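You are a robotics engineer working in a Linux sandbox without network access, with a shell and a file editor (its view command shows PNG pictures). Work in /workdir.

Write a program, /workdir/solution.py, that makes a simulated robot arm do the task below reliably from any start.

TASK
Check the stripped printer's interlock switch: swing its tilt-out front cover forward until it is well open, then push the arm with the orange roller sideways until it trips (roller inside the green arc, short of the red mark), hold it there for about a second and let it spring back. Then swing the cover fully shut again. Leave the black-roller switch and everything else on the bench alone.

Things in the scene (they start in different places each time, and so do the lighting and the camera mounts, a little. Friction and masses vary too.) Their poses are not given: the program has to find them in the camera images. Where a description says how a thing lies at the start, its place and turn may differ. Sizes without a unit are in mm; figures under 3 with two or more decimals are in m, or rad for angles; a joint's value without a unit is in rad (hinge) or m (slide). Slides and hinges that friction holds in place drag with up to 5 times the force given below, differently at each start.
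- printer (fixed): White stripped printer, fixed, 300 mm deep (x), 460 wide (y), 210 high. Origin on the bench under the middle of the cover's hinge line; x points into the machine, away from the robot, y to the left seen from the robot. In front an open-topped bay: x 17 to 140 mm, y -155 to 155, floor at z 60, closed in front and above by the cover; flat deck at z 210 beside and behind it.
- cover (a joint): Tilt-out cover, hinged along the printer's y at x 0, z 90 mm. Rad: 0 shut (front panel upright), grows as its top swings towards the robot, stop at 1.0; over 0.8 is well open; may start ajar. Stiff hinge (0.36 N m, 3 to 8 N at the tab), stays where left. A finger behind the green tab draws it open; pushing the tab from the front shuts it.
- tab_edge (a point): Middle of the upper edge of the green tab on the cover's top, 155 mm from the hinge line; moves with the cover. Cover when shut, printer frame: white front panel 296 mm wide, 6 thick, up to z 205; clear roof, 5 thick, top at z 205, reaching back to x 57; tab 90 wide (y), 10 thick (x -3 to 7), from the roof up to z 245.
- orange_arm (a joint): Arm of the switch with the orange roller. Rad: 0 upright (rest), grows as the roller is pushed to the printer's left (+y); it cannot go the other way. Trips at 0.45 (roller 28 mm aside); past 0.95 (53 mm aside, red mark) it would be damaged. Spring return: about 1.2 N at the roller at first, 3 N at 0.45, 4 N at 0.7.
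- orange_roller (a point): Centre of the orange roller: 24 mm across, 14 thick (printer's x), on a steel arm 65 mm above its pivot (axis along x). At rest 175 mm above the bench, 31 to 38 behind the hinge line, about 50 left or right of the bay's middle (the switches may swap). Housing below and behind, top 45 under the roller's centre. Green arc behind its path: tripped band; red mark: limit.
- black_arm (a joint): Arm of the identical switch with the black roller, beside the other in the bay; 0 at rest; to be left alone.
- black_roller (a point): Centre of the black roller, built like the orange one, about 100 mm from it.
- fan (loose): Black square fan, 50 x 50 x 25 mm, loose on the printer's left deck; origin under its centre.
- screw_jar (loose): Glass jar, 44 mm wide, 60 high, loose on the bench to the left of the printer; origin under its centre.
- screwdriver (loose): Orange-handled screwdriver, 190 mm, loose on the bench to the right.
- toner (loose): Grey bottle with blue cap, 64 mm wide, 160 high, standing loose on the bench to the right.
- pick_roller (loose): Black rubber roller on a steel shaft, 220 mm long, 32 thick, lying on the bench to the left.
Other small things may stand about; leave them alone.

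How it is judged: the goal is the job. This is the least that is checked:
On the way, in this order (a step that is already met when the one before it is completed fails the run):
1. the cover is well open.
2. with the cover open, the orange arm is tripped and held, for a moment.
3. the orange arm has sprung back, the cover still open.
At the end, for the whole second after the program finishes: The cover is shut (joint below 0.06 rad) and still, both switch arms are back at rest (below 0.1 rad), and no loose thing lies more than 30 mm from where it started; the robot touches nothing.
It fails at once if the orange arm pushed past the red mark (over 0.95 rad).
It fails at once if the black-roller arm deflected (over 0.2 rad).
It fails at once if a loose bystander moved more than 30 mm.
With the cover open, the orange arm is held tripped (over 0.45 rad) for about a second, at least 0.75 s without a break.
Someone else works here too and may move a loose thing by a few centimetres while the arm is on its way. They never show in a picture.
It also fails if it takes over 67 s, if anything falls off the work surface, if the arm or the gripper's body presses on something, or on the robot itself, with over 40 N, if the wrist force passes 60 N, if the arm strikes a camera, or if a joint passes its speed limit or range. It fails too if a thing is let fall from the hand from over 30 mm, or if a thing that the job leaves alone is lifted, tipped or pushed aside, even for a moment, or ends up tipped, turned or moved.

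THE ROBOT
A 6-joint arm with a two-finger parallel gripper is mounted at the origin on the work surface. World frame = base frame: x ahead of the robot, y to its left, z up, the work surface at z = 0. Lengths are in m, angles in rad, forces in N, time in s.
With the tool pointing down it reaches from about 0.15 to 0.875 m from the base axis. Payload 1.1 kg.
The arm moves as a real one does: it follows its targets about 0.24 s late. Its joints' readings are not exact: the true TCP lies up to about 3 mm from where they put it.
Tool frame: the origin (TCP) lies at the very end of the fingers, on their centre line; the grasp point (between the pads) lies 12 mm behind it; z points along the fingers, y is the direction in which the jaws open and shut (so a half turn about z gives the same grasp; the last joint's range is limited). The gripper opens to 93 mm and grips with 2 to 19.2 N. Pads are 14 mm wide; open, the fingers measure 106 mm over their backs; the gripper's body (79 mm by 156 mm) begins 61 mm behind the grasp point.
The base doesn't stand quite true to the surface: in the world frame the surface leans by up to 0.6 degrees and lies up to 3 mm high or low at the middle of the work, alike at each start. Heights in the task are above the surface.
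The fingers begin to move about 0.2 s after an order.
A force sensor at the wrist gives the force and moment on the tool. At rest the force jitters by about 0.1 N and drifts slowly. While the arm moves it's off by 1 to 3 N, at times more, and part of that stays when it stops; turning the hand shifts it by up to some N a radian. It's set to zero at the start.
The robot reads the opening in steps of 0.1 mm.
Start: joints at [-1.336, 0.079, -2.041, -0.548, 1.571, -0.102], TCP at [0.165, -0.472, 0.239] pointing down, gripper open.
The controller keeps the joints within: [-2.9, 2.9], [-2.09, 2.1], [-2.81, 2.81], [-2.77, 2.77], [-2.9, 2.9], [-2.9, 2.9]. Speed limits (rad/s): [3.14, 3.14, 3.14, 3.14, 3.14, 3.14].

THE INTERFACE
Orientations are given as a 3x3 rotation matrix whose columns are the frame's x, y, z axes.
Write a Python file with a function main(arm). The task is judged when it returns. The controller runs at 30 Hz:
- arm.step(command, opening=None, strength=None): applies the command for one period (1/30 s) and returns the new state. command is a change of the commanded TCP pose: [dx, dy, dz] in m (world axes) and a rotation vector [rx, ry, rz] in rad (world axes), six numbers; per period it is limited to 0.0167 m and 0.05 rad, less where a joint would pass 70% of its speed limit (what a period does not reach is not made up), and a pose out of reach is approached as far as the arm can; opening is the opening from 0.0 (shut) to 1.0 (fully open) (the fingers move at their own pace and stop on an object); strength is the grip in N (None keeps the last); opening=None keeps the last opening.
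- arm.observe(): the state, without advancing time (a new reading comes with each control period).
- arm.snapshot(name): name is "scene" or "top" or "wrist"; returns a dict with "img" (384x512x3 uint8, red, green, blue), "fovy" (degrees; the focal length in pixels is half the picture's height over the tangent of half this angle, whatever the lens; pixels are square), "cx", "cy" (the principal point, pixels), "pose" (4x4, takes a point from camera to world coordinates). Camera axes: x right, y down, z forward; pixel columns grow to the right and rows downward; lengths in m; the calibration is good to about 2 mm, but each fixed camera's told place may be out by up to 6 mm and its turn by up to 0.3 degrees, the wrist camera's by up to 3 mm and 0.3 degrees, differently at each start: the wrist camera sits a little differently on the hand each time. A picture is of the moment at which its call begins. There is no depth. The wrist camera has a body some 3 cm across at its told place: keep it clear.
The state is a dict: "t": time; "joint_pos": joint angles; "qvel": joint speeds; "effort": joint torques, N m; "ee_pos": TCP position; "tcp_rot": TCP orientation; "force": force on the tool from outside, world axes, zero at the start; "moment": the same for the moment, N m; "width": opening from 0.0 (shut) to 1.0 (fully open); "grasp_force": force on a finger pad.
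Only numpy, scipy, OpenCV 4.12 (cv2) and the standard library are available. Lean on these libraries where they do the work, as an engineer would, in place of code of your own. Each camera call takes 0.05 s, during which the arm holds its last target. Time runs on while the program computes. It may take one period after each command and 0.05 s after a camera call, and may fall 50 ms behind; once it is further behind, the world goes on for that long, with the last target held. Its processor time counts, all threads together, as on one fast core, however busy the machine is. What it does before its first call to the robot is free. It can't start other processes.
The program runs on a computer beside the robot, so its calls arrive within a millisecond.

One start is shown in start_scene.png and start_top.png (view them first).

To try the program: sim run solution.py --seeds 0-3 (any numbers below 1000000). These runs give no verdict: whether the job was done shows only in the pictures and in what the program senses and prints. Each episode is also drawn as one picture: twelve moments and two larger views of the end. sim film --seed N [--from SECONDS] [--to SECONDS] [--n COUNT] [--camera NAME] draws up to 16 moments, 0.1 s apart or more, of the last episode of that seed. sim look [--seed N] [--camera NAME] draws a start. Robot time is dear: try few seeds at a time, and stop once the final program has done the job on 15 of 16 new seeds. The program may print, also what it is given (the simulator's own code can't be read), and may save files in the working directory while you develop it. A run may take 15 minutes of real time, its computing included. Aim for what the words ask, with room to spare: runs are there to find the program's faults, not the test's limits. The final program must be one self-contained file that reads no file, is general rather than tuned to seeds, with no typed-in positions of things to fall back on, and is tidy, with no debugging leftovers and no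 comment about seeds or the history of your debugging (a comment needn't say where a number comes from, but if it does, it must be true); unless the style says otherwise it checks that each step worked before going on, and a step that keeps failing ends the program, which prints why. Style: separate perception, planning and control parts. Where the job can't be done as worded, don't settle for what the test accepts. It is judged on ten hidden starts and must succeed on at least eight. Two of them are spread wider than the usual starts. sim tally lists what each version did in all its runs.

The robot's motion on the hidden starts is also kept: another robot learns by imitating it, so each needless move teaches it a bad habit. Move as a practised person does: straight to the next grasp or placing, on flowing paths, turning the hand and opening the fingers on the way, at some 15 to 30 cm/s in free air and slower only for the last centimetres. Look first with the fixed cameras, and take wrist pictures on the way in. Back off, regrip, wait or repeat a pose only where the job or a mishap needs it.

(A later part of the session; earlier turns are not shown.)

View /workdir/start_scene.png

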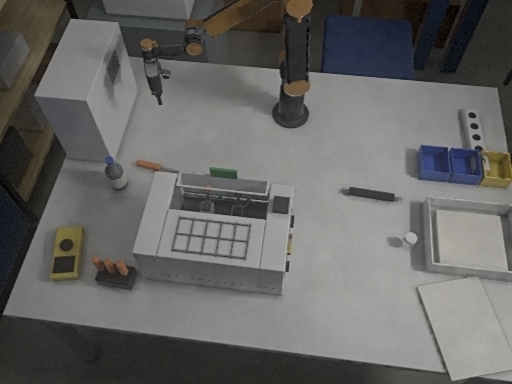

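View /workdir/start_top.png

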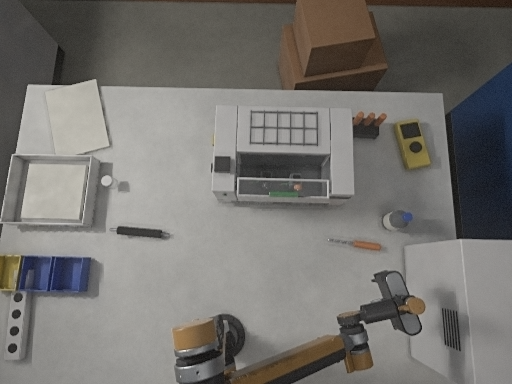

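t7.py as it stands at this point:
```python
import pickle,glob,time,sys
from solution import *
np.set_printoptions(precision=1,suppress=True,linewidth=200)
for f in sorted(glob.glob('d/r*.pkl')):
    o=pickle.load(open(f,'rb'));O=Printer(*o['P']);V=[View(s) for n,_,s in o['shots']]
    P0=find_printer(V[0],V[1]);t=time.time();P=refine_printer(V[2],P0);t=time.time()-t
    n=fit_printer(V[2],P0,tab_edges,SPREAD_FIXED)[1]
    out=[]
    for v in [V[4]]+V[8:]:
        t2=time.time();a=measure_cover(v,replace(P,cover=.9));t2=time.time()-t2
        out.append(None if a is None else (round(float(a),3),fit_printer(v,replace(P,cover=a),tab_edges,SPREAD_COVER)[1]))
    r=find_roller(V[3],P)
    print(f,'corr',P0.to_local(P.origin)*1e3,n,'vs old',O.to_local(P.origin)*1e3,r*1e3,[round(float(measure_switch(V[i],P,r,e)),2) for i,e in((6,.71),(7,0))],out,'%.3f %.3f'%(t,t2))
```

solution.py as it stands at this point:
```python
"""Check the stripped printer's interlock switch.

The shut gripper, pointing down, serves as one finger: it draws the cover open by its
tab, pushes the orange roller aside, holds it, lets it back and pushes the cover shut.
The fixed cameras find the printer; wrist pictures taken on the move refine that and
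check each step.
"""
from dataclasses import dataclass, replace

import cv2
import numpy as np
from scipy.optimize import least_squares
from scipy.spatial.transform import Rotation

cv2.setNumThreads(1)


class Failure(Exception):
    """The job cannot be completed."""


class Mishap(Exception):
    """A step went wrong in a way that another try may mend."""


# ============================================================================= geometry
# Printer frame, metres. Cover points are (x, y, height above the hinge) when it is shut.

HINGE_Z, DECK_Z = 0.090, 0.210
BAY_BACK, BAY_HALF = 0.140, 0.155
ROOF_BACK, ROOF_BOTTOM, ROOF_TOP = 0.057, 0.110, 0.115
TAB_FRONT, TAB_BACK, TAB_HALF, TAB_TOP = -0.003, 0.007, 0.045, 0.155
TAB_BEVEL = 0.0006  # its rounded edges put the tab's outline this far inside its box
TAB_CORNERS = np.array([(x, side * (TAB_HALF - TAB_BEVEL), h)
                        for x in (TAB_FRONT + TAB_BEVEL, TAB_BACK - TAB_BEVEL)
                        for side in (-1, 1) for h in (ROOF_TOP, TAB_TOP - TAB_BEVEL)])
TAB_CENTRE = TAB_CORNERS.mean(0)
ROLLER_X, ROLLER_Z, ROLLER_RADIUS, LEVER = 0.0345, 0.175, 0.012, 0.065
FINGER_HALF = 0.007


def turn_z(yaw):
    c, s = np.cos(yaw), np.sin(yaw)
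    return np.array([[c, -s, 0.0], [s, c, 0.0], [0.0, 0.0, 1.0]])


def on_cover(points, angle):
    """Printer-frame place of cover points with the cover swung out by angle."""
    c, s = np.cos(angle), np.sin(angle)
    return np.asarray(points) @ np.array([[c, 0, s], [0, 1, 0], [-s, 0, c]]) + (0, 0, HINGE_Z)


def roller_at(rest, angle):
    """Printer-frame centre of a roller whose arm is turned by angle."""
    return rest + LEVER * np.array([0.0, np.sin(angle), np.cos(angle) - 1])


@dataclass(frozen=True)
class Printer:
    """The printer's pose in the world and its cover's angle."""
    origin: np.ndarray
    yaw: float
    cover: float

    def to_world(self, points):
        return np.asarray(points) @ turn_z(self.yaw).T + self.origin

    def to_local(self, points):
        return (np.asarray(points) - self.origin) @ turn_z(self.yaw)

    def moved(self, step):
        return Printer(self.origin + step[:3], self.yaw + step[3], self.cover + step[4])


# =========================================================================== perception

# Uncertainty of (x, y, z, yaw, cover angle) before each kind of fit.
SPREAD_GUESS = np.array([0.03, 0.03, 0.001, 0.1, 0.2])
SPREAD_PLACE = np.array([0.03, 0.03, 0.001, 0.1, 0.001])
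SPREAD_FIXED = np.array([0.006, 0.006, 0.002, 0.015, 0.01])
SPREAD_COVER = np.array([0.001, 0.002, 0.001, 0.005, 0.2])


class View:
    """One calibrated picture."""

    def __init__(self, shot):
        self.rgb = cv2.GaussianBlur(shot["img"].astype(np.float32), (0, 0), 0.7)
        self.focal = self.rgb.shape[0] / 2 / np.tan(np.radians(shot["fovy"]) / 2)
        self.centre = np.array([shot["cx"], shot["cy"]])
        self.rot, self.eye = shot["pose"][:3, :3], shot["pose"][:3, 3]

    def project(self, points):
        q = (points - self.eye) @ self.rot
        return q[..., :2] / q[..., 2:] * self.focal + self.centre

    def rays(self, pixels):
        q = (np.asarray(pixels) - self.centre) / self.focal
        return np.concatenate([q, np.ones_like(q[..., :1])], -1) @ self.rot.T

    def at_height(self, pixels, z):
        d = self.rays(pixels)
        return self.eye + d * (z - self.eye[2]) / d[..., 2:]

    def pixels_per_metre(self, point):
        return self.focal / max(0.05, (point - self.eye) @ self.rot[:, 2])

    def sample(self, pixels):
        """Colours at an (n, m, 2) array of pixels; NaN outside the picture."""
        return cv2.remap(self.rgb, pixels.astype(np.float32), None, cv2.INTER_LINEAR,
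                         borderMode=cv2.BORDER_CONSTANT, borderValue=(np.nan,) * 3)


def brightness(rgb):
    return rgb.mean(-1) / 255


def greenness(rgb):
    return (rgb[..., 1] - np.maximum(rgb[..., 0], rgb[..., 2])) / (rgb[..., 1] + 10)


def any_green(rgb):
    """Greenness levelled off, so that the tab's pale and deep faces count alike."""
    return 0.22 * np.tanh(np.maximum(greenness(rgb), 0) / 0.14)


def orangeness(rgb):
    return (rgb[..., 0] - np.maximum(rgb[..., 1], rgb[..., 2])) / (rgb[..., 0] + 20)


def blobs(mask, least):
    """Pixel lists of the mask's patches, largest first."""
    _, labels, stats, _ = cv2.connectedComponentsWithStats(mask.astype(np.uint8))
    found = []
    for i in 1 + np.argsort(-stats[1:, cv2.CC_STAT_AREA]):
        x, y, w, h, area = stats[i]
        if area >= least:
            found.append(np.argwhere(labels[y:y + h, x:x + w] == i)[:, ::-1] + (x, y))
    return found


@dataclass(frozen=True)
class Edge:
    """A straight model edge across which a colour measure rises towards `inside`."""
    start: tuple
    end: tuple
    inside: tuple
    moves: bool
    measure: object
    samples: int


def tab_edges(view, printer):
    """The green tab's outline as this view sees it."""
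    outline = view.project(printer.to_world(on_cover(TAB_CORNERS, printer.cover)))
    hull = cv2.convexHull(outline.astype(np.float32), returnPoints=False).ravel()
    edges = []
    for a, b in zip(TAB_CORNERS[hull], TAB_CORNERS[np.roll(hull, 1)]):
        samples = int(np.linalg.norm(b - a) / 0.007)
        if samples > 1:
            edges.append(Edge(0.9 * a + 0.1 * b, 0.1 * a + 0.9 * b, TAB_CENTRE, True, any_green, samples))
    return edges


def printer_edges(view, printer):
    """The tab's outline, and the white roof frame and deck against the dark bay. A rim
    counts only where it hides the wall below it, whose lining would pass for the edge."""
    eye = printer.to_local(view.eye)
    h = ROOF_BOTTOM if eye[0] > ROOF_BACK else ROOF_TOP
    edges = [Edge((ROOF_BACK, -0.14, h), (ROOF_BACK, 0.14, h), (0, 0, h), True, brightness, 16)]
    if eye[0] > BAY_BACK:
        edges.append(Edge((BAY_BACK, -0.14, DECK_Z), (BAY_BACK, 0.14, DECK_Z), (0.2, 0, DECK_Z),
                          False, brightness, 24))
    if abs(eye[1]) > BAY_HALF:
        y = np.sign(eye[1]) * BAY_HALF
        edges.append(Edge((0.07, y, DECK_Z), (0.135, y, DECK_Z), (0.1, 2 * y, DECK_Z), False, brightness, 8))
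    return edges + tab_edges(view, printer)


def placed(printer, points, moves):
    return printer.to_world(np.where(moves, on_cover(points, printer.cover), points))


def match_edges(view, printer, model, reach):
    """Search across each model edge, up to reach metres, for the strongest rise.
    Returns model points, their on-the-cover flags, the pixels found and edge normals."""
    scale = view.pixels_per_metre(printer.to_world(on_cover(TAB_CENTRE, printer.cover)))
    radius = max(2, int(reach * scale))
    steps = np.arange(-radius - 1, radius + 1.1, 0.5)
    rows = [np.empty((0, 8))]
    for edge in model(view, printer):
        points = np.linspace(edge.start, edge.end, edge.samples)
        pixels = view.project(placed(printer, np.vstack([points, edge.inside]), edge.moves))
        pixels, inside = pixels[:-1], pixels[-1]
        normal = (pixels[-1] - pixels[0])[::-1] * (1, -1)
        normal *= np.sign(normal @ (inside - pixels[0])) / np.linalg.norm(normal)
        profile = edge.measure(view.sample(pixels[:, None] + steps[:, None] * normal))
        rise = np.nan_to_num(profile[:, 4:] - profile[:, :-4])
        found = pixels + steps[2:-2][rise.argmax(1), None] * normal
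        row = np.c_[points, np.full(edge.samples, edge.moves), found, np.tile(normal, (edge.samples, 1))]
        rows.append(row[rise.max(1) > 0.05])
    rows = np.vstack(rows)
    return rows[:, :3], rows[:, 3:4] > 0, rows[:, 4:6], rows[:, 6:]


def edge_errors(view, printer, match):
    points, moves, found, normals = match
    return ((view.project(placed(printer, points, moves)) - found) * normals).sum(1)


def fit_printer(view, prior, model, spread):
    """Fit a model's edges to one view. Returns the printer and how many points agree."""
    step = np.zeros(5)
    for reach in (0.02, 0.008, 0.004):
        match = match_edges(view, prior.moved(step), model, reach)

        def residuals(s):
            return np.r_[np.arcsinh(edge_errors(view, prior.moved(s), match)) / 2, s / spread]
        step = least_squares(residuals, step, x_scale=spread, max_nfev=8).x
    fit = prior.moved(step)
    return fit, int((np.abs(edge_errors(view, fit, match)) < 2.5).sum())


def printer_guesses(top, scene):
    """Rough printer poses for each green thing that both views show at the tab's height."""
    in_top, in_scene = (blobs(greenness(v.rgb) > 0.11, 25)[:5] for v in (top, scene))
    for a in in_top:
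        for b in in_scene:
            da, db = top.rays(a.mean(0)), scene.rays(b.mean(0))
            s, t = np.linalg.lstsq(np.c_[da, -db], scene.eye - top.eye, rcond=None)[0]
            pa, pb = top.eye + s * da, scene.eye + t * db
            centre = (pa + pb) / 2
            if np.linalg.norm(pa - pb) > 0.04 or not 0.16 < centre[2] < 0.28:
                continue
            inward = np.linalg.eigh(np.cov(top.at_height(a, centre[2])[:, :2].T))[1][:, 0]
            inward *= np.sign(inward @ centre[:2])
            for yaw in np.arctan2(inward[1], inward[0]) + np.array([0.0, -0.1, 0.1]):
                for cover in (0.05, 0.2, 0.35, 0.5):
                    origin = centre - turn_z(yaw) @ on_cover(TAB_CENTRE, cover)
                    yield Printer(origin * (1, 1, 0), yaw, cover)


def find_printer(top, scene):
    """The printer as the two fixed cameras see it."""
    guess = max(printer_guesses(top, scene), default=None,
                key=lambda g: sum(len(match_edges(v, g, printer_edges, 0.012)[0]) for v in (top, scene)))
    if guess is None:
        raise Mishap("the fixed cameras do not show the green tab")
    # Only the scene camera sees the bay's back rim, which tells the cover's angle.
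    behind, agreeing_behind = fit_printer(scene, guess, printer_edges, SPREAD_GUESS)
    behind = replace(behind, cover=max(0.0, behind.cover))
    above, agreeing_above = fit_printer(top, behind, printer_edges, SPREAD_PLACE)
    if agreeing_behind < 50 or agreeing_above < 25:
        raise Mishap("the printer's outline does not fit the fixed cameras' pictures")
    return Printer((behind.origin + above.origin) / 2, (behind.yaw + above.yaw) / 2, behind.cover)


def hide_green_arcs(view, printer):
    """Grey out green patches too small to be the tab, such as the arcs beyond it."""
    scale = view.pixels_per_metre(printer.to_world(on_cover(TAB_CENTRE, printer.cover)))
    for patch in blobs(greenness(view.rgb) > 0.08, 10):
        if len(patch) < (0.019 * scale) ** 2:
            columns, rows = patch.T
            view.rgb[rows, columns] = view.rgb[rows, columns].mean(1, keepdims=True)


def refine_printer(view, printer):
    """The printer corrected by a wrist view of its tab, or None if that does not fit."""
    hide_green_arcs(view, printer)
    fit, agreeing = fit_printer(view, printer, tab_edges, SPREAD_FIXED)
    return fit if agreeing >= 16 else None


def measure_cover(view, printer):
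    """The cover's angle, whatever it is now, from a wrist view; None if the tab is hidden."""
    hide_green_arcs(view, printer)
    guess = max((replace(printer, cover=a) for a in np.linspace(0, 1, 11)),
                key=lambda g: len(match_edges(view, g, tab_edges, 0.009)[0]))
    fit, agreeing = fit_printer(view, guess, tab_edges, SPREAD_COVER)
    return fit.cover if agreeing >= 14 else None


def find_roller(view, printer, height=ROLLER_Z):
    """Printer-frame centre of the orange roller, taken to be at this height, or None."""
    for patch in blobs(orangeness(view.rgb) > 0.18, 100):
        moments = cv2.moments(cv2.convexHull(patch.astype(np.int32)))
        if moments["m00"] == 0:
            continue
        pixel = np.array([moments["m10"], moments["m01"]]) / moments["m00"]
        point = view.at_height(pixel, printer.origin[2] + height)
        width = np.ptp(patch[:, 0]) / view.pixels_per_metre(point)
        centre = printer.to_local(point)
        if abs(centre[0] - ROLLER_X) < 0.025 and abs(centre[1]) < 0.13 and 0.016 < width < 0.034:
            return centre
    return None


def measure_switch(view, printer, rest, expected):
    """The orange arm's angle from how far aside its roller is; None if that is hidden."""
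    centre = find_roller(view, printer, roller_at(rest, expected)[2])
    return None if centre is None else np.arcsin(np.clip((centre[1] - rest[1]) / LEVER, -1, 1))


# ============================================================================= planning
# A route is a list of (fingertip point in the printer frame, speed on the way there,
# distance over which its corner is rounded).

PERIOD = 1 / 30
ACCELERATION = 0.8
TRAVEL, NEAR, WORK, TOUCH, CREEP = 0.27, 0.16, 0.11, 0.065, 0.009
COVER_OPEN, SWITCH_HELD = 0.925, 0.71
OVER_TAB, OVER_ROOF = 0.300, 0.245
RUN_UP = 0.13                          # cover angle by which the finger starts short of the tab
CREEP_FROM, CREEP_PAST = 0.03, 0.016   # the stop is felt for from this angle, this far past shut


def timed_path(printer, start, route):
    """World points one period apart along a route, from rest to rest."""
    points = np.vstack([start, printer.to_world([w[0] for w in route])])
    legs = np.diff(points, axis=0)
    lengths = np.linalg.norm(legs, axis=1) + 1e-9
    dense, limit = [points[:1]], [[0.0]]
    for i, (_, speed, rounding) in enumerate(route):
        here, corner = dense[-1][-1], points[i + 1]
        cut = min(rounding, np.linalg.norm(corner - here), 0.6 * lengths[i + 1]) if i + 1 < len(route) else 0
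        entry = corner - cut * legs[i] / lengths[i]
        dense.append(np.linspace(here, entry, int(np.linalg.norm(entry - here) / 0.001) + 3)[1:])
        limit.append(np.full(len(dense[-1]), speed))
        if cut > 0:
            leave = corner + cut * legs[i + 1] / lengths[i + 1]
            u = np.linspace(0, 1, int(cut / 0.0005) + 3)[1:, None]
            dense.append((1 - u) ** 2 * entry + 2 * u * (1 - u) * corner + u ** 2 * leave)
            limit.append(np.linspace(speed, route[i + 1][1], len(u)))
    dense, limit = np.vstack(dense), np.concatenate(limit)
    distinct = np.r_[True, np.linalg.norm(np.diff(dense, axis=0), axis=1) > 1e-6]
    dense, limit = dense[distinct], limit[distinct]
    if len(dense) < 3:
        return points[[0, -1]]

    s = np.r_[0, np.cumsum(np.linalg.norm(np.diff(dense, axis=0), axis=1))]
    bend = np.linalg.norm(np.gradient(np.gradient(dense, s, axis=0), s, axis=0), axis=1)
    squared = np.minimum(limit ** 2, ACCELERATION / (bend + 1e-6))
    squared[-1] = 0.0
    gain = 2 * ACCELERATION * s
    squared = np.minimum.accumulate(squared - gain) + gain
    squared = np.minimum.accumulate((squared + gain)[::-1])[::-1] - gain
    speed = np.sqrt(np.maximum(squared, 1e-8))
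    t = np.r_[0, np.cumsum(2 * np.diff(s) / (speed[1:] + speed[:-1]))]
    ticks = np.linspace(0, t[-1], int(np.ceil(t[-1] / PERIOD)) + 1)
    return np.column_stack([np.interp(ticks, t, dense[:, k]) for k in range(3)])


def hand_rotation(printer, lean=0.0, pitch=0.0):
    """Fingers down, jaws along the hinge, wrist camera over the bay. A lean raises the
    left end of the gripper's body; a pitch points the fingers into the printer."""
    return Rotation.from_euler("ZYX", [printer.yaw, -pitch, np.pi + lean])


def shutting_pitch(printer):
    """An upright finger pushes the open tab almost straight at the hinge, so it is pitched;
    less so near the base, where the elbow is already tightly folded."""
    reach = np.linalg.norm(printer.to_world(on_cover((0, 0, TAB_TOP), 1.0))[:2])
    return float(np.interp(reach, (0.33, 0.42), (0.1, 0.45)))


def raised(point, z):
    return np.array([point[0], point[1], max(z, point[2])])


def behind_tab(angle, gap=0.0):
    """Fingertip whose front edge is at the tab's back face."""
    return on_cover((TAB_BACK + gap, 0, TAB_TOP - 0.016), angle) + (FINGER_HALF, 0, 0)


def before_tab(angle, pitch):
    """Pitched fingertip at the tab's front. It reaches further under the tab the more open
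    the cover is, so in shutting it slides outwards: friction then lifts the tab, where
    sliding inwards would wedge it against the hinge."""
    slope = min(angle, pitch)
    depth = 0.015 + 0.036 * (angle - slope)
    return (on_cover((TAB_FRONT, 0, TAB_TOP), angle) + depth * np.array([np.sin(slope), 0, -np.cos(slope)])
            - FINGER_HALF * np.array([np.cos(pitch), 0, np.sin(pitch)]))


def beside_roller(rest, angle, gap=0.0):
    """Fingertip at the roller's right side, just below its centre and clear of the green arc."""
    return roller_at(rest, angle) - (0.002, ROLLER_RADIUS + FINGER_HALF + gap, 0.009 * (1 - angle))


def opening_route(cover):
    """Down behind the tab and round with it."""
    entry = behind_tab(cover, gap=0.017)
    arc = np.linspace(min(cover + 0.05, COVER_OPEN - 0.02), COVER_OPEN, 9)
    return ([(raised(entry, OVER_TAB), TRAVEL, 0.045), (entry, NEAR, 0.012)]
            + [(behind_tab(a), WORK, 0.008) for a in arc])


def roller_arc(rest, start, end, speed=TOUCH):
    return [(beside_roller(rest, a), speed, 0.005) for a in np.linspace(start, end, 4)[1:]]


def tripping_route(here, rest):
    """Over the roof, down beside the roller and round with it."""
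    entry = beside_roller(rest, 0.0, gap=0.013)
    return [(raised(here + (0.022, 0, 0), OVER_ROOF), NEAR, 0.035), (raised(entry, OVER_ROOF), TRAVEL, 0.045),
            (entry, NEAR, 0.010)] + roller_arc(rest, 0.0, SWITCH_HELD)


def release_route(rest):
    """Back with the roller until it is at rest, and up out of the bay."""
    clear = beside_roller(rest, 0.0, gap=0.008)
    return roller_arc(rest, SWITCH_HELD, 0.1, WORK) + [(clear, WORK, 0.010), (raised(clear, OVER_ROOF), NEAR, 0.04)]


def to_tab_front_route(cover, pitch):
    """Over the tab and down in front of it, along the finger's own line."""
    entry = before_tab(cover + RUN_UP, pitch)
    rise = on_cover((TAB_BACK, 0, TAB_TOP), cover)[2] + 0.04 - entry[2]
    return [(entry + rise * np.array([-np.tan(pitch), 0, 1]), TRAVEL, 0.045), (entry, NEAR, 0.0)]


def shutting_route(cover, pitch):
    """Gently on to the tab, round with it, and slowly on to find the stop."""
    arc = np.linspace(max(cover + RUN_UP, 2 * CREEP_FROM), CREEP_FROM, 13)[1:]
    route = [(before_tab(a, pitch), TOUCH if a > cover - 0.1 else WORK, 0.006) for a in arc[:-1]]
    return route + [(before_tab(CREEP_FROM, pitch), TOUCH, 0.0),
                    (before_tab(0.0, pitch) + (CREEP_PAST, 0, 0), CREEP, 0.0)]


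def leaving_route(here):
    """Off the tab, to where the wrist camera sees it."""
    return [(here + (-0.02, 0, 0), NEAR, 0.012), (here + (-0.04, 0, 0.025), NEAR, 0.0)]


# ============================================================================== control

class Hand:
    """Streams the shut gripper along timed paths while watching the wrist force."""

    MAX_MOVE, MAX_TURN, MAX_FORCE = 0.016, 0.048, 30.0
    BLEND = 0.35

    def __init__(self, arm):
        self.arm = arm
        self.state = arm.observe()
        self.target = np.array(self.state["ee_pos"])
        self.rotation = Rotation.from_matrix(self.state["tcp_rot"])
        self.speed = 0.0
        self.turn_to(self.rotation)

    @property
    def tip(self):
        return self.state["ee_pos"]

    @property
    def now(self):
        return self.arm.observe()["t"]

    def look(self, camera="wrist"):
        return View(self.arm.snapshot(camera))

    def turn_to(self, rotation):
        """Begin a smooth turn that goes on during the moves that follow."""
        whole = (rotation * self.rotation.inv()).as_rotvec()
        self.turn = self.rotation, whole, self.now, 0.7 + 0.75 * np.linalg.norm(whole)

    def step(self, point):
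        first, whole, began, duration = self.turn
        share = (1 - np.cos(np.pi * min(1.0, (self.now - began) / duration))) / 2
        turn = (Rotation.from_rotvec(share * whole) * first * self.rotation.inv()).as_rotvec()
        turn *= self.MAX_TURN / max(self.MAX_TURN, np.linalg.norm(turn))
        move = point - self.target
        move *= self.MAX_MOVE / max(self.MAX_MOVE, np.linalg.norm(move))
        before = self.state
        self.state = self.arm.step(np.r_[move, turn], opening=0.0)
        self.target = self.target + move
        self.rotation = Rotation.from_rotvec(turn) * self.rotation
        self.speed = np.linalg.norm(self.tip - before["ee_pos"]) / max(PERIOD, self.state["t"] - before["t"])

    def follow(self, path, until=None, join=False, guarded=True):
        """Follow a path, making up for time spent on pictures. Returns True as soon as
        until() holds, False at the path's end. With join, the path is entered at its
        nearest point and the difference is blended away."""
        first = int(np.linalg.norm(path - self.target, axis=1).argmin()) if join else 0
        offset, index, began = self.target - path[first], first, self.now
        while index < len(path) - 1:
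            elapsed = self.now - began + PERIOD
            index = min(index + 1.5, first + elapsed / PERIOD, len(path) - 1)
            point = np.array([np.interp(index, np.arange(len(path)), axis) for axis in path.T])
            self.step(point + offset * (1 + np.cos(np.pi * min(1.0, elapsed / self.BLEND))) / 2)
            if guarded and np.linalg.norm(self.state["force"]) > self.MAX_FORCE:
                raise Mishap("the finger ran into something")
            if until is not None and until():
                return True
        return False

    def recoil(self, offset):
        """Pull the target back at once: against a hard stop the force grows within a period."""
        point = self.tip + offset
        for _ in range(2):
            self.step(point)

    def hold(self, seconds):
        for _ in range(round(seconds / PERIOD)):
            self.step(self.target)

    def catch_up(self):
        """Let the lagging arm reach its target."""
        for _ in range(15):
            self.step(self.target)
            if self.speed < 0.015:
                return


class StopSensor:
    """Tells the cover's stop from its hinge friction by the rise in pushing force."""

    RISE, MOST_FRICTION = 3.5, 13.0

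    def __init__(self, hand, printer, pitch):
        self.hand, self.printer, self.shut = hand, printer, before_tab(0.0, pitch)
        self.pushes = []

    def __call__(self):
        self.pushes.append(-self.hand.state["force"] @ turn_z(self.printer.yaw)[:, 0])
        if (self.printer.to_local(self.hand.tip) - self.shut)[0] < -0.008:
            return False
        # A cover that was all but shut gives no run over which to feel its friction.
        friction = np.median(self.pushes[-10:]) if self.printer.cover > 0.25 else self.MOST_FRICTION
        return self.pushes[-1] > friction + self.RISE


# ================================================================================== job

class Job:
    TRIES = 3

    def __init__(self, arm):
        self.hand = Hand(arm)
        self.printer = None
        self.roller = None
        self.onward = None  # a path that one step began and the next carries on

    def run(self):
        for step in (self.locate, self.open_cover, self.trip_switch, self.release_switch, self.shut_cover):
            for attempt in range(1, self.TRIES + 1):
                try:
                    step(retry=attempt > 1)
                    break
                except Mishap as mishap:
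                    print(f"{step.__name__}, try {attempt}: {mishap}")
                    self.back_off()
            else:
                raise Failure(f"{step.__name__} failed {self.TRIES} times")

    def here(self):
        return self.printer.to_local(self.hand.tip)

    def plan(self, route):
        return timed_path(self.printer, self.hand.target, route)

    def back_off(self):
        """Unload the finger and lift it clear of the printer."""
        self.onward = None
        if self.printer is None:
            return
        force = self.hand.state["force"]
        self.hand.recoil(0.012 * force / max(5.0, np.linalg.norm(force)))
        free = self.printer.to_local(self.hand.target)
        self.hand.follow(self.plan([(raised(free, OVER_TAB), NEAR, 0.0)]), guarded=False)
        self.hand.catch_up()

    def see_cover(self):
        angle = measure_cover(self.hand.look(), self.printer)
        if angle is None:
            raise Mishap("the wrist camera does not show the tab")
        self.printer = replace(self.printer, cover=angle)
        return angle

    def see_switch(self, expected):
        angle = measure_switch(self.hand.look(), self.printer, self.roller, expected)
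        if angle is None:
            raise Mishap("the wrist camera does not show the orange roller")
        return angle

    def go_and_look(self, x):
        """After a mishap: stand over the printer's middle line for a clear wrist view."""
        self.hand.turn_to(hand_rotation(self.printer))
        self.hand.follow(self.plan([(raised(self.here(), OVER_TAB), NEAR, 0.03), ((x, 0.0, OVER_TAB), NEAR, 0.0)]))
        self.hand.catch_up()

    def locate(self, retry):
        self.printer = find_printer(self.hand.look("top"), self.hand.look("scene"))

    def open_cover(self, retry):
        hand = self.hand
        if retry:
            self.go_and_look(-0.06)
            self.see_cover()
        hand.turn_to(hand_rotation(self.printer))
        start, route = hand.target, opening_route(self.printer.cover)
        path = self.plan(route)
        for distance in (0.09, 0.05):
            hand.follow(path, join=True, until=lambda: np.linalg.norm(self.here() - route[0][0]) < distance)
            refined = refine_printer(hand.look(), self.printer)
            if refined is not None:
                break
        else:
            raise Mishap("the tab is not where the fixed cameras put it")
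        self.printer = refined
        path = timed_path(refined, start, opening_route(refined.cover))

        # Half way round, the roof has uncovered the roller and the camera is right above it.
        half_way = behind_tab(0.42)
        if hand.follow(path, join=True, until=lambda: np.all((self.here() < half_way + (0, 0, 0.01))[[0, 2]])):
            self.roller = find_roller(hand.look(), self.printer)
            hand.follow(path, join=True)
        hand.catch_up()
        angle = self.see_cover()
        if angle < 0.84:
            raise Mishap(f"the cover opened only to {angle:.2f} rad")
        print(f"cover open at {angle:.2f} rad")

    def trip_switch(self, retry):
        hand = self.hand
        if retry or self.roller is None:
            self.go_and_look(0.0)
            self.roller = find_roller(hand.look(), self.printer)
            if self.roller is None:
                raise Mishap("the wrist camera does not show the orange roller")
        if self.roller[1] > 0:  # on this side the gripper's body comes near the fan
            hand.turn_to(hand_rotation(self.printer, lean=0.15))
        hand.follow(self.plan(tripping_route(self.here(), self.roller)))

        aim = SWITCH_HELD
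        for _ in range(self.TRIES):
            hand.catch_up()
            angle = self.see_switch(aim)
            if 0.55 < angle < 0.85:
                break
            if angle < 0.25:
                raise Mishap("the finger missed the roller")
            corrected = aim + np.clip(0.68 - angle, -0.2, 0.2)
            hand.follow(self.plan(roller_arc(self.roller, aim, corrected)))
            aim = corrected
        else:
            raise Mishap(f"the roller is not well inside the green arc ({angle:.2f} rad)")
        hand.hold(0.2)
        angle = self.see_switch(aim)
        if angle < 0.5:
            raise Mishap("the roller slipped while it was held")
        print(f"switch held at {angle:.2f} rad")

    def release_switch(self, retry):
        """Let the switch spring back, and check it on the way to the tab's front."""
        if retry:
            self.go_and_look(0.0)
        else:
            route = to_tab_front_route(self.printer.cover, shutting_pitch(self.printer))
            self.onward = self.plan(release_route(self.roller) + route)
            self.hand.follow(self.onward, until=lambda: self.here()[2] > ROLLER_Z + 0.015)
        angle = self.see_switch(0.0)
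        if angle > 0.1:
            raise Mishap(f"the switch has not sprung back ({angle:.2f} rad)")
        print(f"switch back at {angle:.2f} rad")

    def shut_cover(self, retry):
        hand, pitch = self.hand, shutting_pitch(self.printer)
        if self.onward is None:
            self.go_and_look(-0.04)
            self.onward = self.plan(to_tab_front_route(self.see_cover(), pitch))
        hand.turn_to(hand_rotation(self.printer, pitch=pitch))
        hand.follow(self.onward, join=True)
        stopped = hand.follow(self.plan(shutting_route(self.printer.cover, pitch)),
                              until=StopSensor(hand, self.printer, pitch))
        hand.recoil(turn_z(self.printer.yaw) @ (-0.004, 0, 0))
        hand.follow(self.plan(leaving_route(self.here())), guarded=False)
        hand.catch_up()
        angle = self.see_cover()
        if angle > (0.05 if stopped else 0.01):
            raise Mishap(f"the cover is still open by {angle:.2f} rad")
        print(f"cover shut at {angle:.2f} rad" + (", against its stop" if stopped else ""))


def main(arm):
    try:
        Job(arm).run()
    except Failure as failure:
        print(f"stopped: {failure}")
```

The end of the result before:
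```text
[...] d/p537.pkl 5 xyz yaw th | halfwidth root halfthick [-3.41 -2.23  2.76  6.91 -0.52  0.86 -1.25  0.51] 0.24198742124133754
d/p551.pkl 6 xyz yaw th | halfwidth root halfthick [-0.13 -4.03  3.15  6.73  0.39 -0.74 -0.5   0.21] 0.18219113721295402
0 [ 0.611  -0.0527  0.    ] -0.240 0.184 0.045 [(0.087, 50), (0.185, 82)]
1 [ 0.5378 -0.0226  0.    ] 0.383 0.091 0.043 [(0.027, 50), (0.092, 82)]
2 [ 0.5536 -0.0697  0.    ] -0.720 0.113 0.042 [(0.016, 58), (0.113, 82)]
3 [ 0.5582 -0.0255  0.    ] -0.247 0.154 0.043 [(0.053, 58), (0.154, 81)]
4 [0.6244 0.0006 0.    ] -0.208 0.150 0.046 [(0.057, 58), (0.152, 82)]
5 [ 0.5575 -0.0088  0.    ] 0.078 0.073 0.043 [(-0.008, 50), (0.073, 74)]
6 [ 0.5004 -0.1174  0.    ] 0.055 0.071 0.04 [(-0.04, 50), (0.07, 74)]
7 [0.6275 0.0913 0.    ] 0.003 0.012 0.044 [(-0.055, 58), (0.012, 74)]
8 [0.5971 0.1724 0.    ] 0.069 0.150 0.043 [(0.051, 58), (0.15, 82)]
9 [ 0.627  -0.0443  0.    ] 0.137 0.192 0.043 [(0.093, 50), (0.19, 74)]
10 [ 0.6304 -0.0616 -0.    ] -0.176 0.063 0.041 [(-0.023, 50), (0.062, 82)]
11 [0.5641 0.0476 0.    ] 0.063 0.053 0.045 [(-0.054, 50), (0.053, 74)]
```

```bash
cd /workdir; python3 - <<'E'
s=open('solution.py').read()
def rep(a,b):
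    global s
    assert s.count(a)==1,a
    s=s.replace(a,b)
def between(a,b,new):
    global s
    i=s.index(a);j=s.index(b,i);s=s[:i]+new+s[j:]
rep("TAB_BEVEL = 0.0006 ","TAB_BEVEL = 0.0005 ")
rep("def tab_edges(view, printer):","def tab_edges(view, printer, measure=any_green):")
rep("True, any_green, samples","True, measure, samples")
rep("edges + tab_edges(view, printer)","edges + tab_edges(view, printer, greenness)")
rep("match)) < 2.5)","match)) < 3.5)")
between('        """Follow a path, making','            if guarded','''        """Follow a path. Returns True as soon as until() holds, False at the path's end.
        With join, the path is entered at its nearest point and the difference blended away."""
        first = int(np.linalg.norm(path - self.target, axis=1).argmin()) if join else 0
        offset = self.target - path[first]
        for count, point in enumerate(path[first + 1:], 1):
            self.step(point + offset * (1 - ease(count * PERIOD / self.BLEND)))
''')
rep("share = (1 - np.cos(np.pi * min(1.0, (self.now - began) / duration))) / 2","share = ease((self.now - began) / duration)")
rep('''class Hand:''','''def ease(progress):
    return (1 - np.cos(np.pi * min(1.0, progress))) / 2


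class Hand:''')
open('solution.py','w').write(s)
E
python3 t7.py; mkdir -p old; mv d/r*.pkl old; cat solution.py tail.py > dev.py; sim run dev.py --seeds 100-105
cat > t9.py <<'E'
import pickle,glob
from solution import *
np.set_printoptions(precision=1,suppress=True,linewidth=200)
for f in sorted(glob.glob('d/r*.pkl')):
    o=pickle.load(open(f,'rb'));P=Printer(*o['P']);L=[s for _,s in o['log']]
    t=np.array([s['t'] for s in L]);X=P.to_local([s['ee_pos'] for s in L]);F=np.array([s['force'] for s in L])@turn_z(P.yaw);q=np.array([s['joint_pos'] for s in L])
    ts=[st['t'] for _,st,_ in o['shots']];N=np.linalg.norm(F,axis=1)
    pk=[N[(t>a)&(t<b)].max() for a,b in((0,ts[4]+.5),(ts[4]+.5,ts[7]),(ts[7],ts[8]-2),(ts[8]-2,99))]
    i=np.argmax(-F[:,0]*(t>ts[7]));sh=before_tab(0,shutting_pitch(P))
    creep=((abs(X[:i,0]-sh[0])<.02)&(t[:i]>ts[7]+2)&(np.gradient(X[:,0],t)[:i]<.015)).sum()/30
    r=o['roller'];y=X[:,1]-(r[1]-.019);hold=t[(y>.029)&(t>ts[4]+1)&(t<ts[7])&(X[:,2]<.18)]
    print(f,'r %.2f yaw %.2f pitch %.2f'%(np.hypot(*P.origin[:2]),P.yaw,shutting_pitch(P)),'peaks',np.array(pk),'stop %.1f creep %.2f hold %.2f J3 %.2f gap %.3f T %.1f'%((X[i,0]-sh[0])*1e3,creep,np.ptp(hold),q[:,2].min(),np.diff(t).max(),t[-1]))
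E
python3 t9.py
```

```text
d/r27543.pkl corr [3.1 1.5 1.5] 34 vs old [ 3.1 -1.2  3.5] [ 30.   51.5 175. ] [0.73, 0.0] [(0.906, 29)] 0.015 0.019
d/r36870.pkl corr [ 1.8 -0.7  0.9] 34 vs old [ 3.1 -0.9  2.8] [ 36.6 -52.1 175. ] [0.67, 0.02] [(0.899, 28), (-0.012, 30), (-0.01, 27), (-0.01, 32)] 0.012 0.016
d/r44339.pkl corr [-1.2 -0.   1. ] 34 vs old [ 2.2 -0.8  3. ] [ 36.9  53.9 175. ] [0.66, -0.01] [(0.941, 31), (0.013, 34), (-0.001, 20)] 0.010 0.018
d/r66149.pkl corr [-0.9 -1.6 -0.1] 34 vs old [ 2.4 -1.7  2.6] [ 33.1 -51.7 175. ] [0.65, 0.02] [(0.904, 30), (-0.014, 34)] 0.011 0.018
d/r87915.pkl corr [-3.6 -1.   1.9] 34 vs old [ 2.8 -0.8  4. ] [ 34.4 -56.8 175. ] [0.68, 0.02] [(0.902, 23), (-0.005, 27), (-0.005, 24), (-0.005, 33), (-0.005, 25)] 0.011 0.017
d/r88979.pkl corr [-5.2  5.5  1.4] 34 vs old [ 2.6 -0.9  3.9] [ 34.2  51.2 175. ] [0.69, -0.01] [(0.92, 22), (0.002, 34)] 0.012 0.018
d/r95029.pkl corr [-1.5 -0.7  0.9] 34 vs old [ 2.4 -1.   3.5] [ 33.4 -47.9 175. ] [0.63, 0.02] [(0.922, 25), (0.007, 24), (-0.001, 34)] 0.011 0.018
seed 100: ran (15.28 s)
  peaks (forces smoothed over 0.04 s; joint_speed as a share of its limit): {'wrist_N': 12.88, 'joint_speed': 0.35}
  printed:
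    cover open at 0.92 rad
    switch held at 0.67 rad
    switch back at 0.01 rad
    cover shut at 0.00 rad, against its stop
    id 47738 [ 0.622  0.024 -0.   ] -0.23 roller [0.0341 0.049  0.175 ]
seed 101: ran (14.78 s)
  peaks (forces smoothed over 0.04 s; joint_speed as a share of its limit): {'wrist_N': 16.33, 'joint_speed': 0.34}
  printed:
    cover open at 0.88 rad
    switch held at 0.66 rad
    switch back at 0.02 rad
    cover shut at -0.00 rad, against its stop
    id 86503 [ 0.531 -0.109  0.001] 0.1 roller [ 0.0366 -0.0545  0.175 ]
seed 102: ran (15.05 s)
  peaks (forces smoothed over 0.04 s; joint_speed as a share of its limit): {'wrist_N': 16.95, 'joint_speed': 0.27}
  printed:
    cover open at 0.88 rad
    switch held at 0.68 rad
    switch back at 0.01 rad
    cover shut at -0.01 rad, against its stop
    id 92078 [ 0.509 -0.016 -0.001] -0.3 roller [ 0.0367 -0.0542  0.175 ]
seed 103: ran (14.48 s)
  peaks (forces smoothed over 0.04 s; joint_speed as a share of its limit): {'wrist_N': 15.19, 'joint_speed': 0.24}
  printed:
    cover open at 0.87 rad
    switch held at 0.64 rad
    switch back at -0.00 rad
    cover shut at -0.00 rad, against its stop
    id 69294 [ 0.513 -0.182  0.002] 0.43 roller [0.0353 0.0482 0.175 ]
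seed 104: ran (15.42 s)
  peaks (forces smoothed over 0.04 s; joint_speed as a share of its limit): {'wrist_N': 12.79, 'joint_speed': 0.35}
  printed:
    cover open at 0.91 rad
    switch held at 0.69 rad
    switch back at -0.01 rad
    cover shut at -0.01 rad, against its stop
    id 87324 [ 0.621  0.042 -0.   ] -0.18 roller [0.0334 0.0552 0.175 ]
seed 105: ran (14.98 s)
  peaks (forces smoothed over 0.04 s; joint_speed as a share of its limit): {'wrist_N': 15.64, 'joint_speed': 0.33}
  printed:
    cover open at 0.90 rad
    switch held at 0.62 rad
    switch back at 0.02 rad
    cover shut at 0.00 rad, against its stop
    id 49380 [0.531 0.038 0.   ] 0.09 roller [ 0.0327 -0.0549  0.175 ]
seed 100 drawn, picture: /workdir/pics/film_36_100.png
seed 101 drawn, picture: /workdir/pics/film_36_101.png
seed 102 drawn, picture: /workdir/pics/film_36_102.png
seed 103 drawn, picture: /workdir/pics/film_36_103.png
seed 104 drawn, picture: /workdir/pics/film_36_104.png
seed 105 drawn, picture: /workdir/pics/film_36_105.png
6 run
d/r47738.pkl r 0.62 yaw -0.23 pitch 0.45 peaks [ 5.4  4.5  5.4 13.7] stop 1.2 creep 0.37 hold 1.00 J3 -2.43 gap 0.083 T 13.9
d/r49380.pkl r 0.53 yaw 0.09 pitch 0.38 peaks [ 6.6  4.8  5.7 16.9] stop -1.5 creep 0.17 hold 1.00 J3 -2.65 gap 0.083 T 13.6
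d/r69294.pkl r 0.54 yaw 0.43 pitch 0.45 peaks [11.5 11.2 11.6 16. ] stop 1.4 creep 0.53 hold 1.00 J3 -2.40 gap 0.083 T 13.1
d/r86503.pkl r 0.54 yaw 0.10 pitch 0.45 peaks [ 9.3  5.   9.5 17.1] stop 1.7 creep 0.47 hold 1.00 J3 -2.61 gap 0.083 T 13.4
d/r87324.pkl r 0.62 yaw -0.18 pitch 0.45 peaks [ 7.3  5.   8.1 13.3] stop 2.6 creep 0.50 hold 1.00 J3 -2.43 gap 0.083 T 14.1
d/r92078.pkl r 0.51 yaw -0.30 pitch 0.31 peaks [11.8  4.9  8.6 17.8] stop -0.6 creep 0.40 hold 1.00 J3 -2.65 gap 0.083 T 13.7
```

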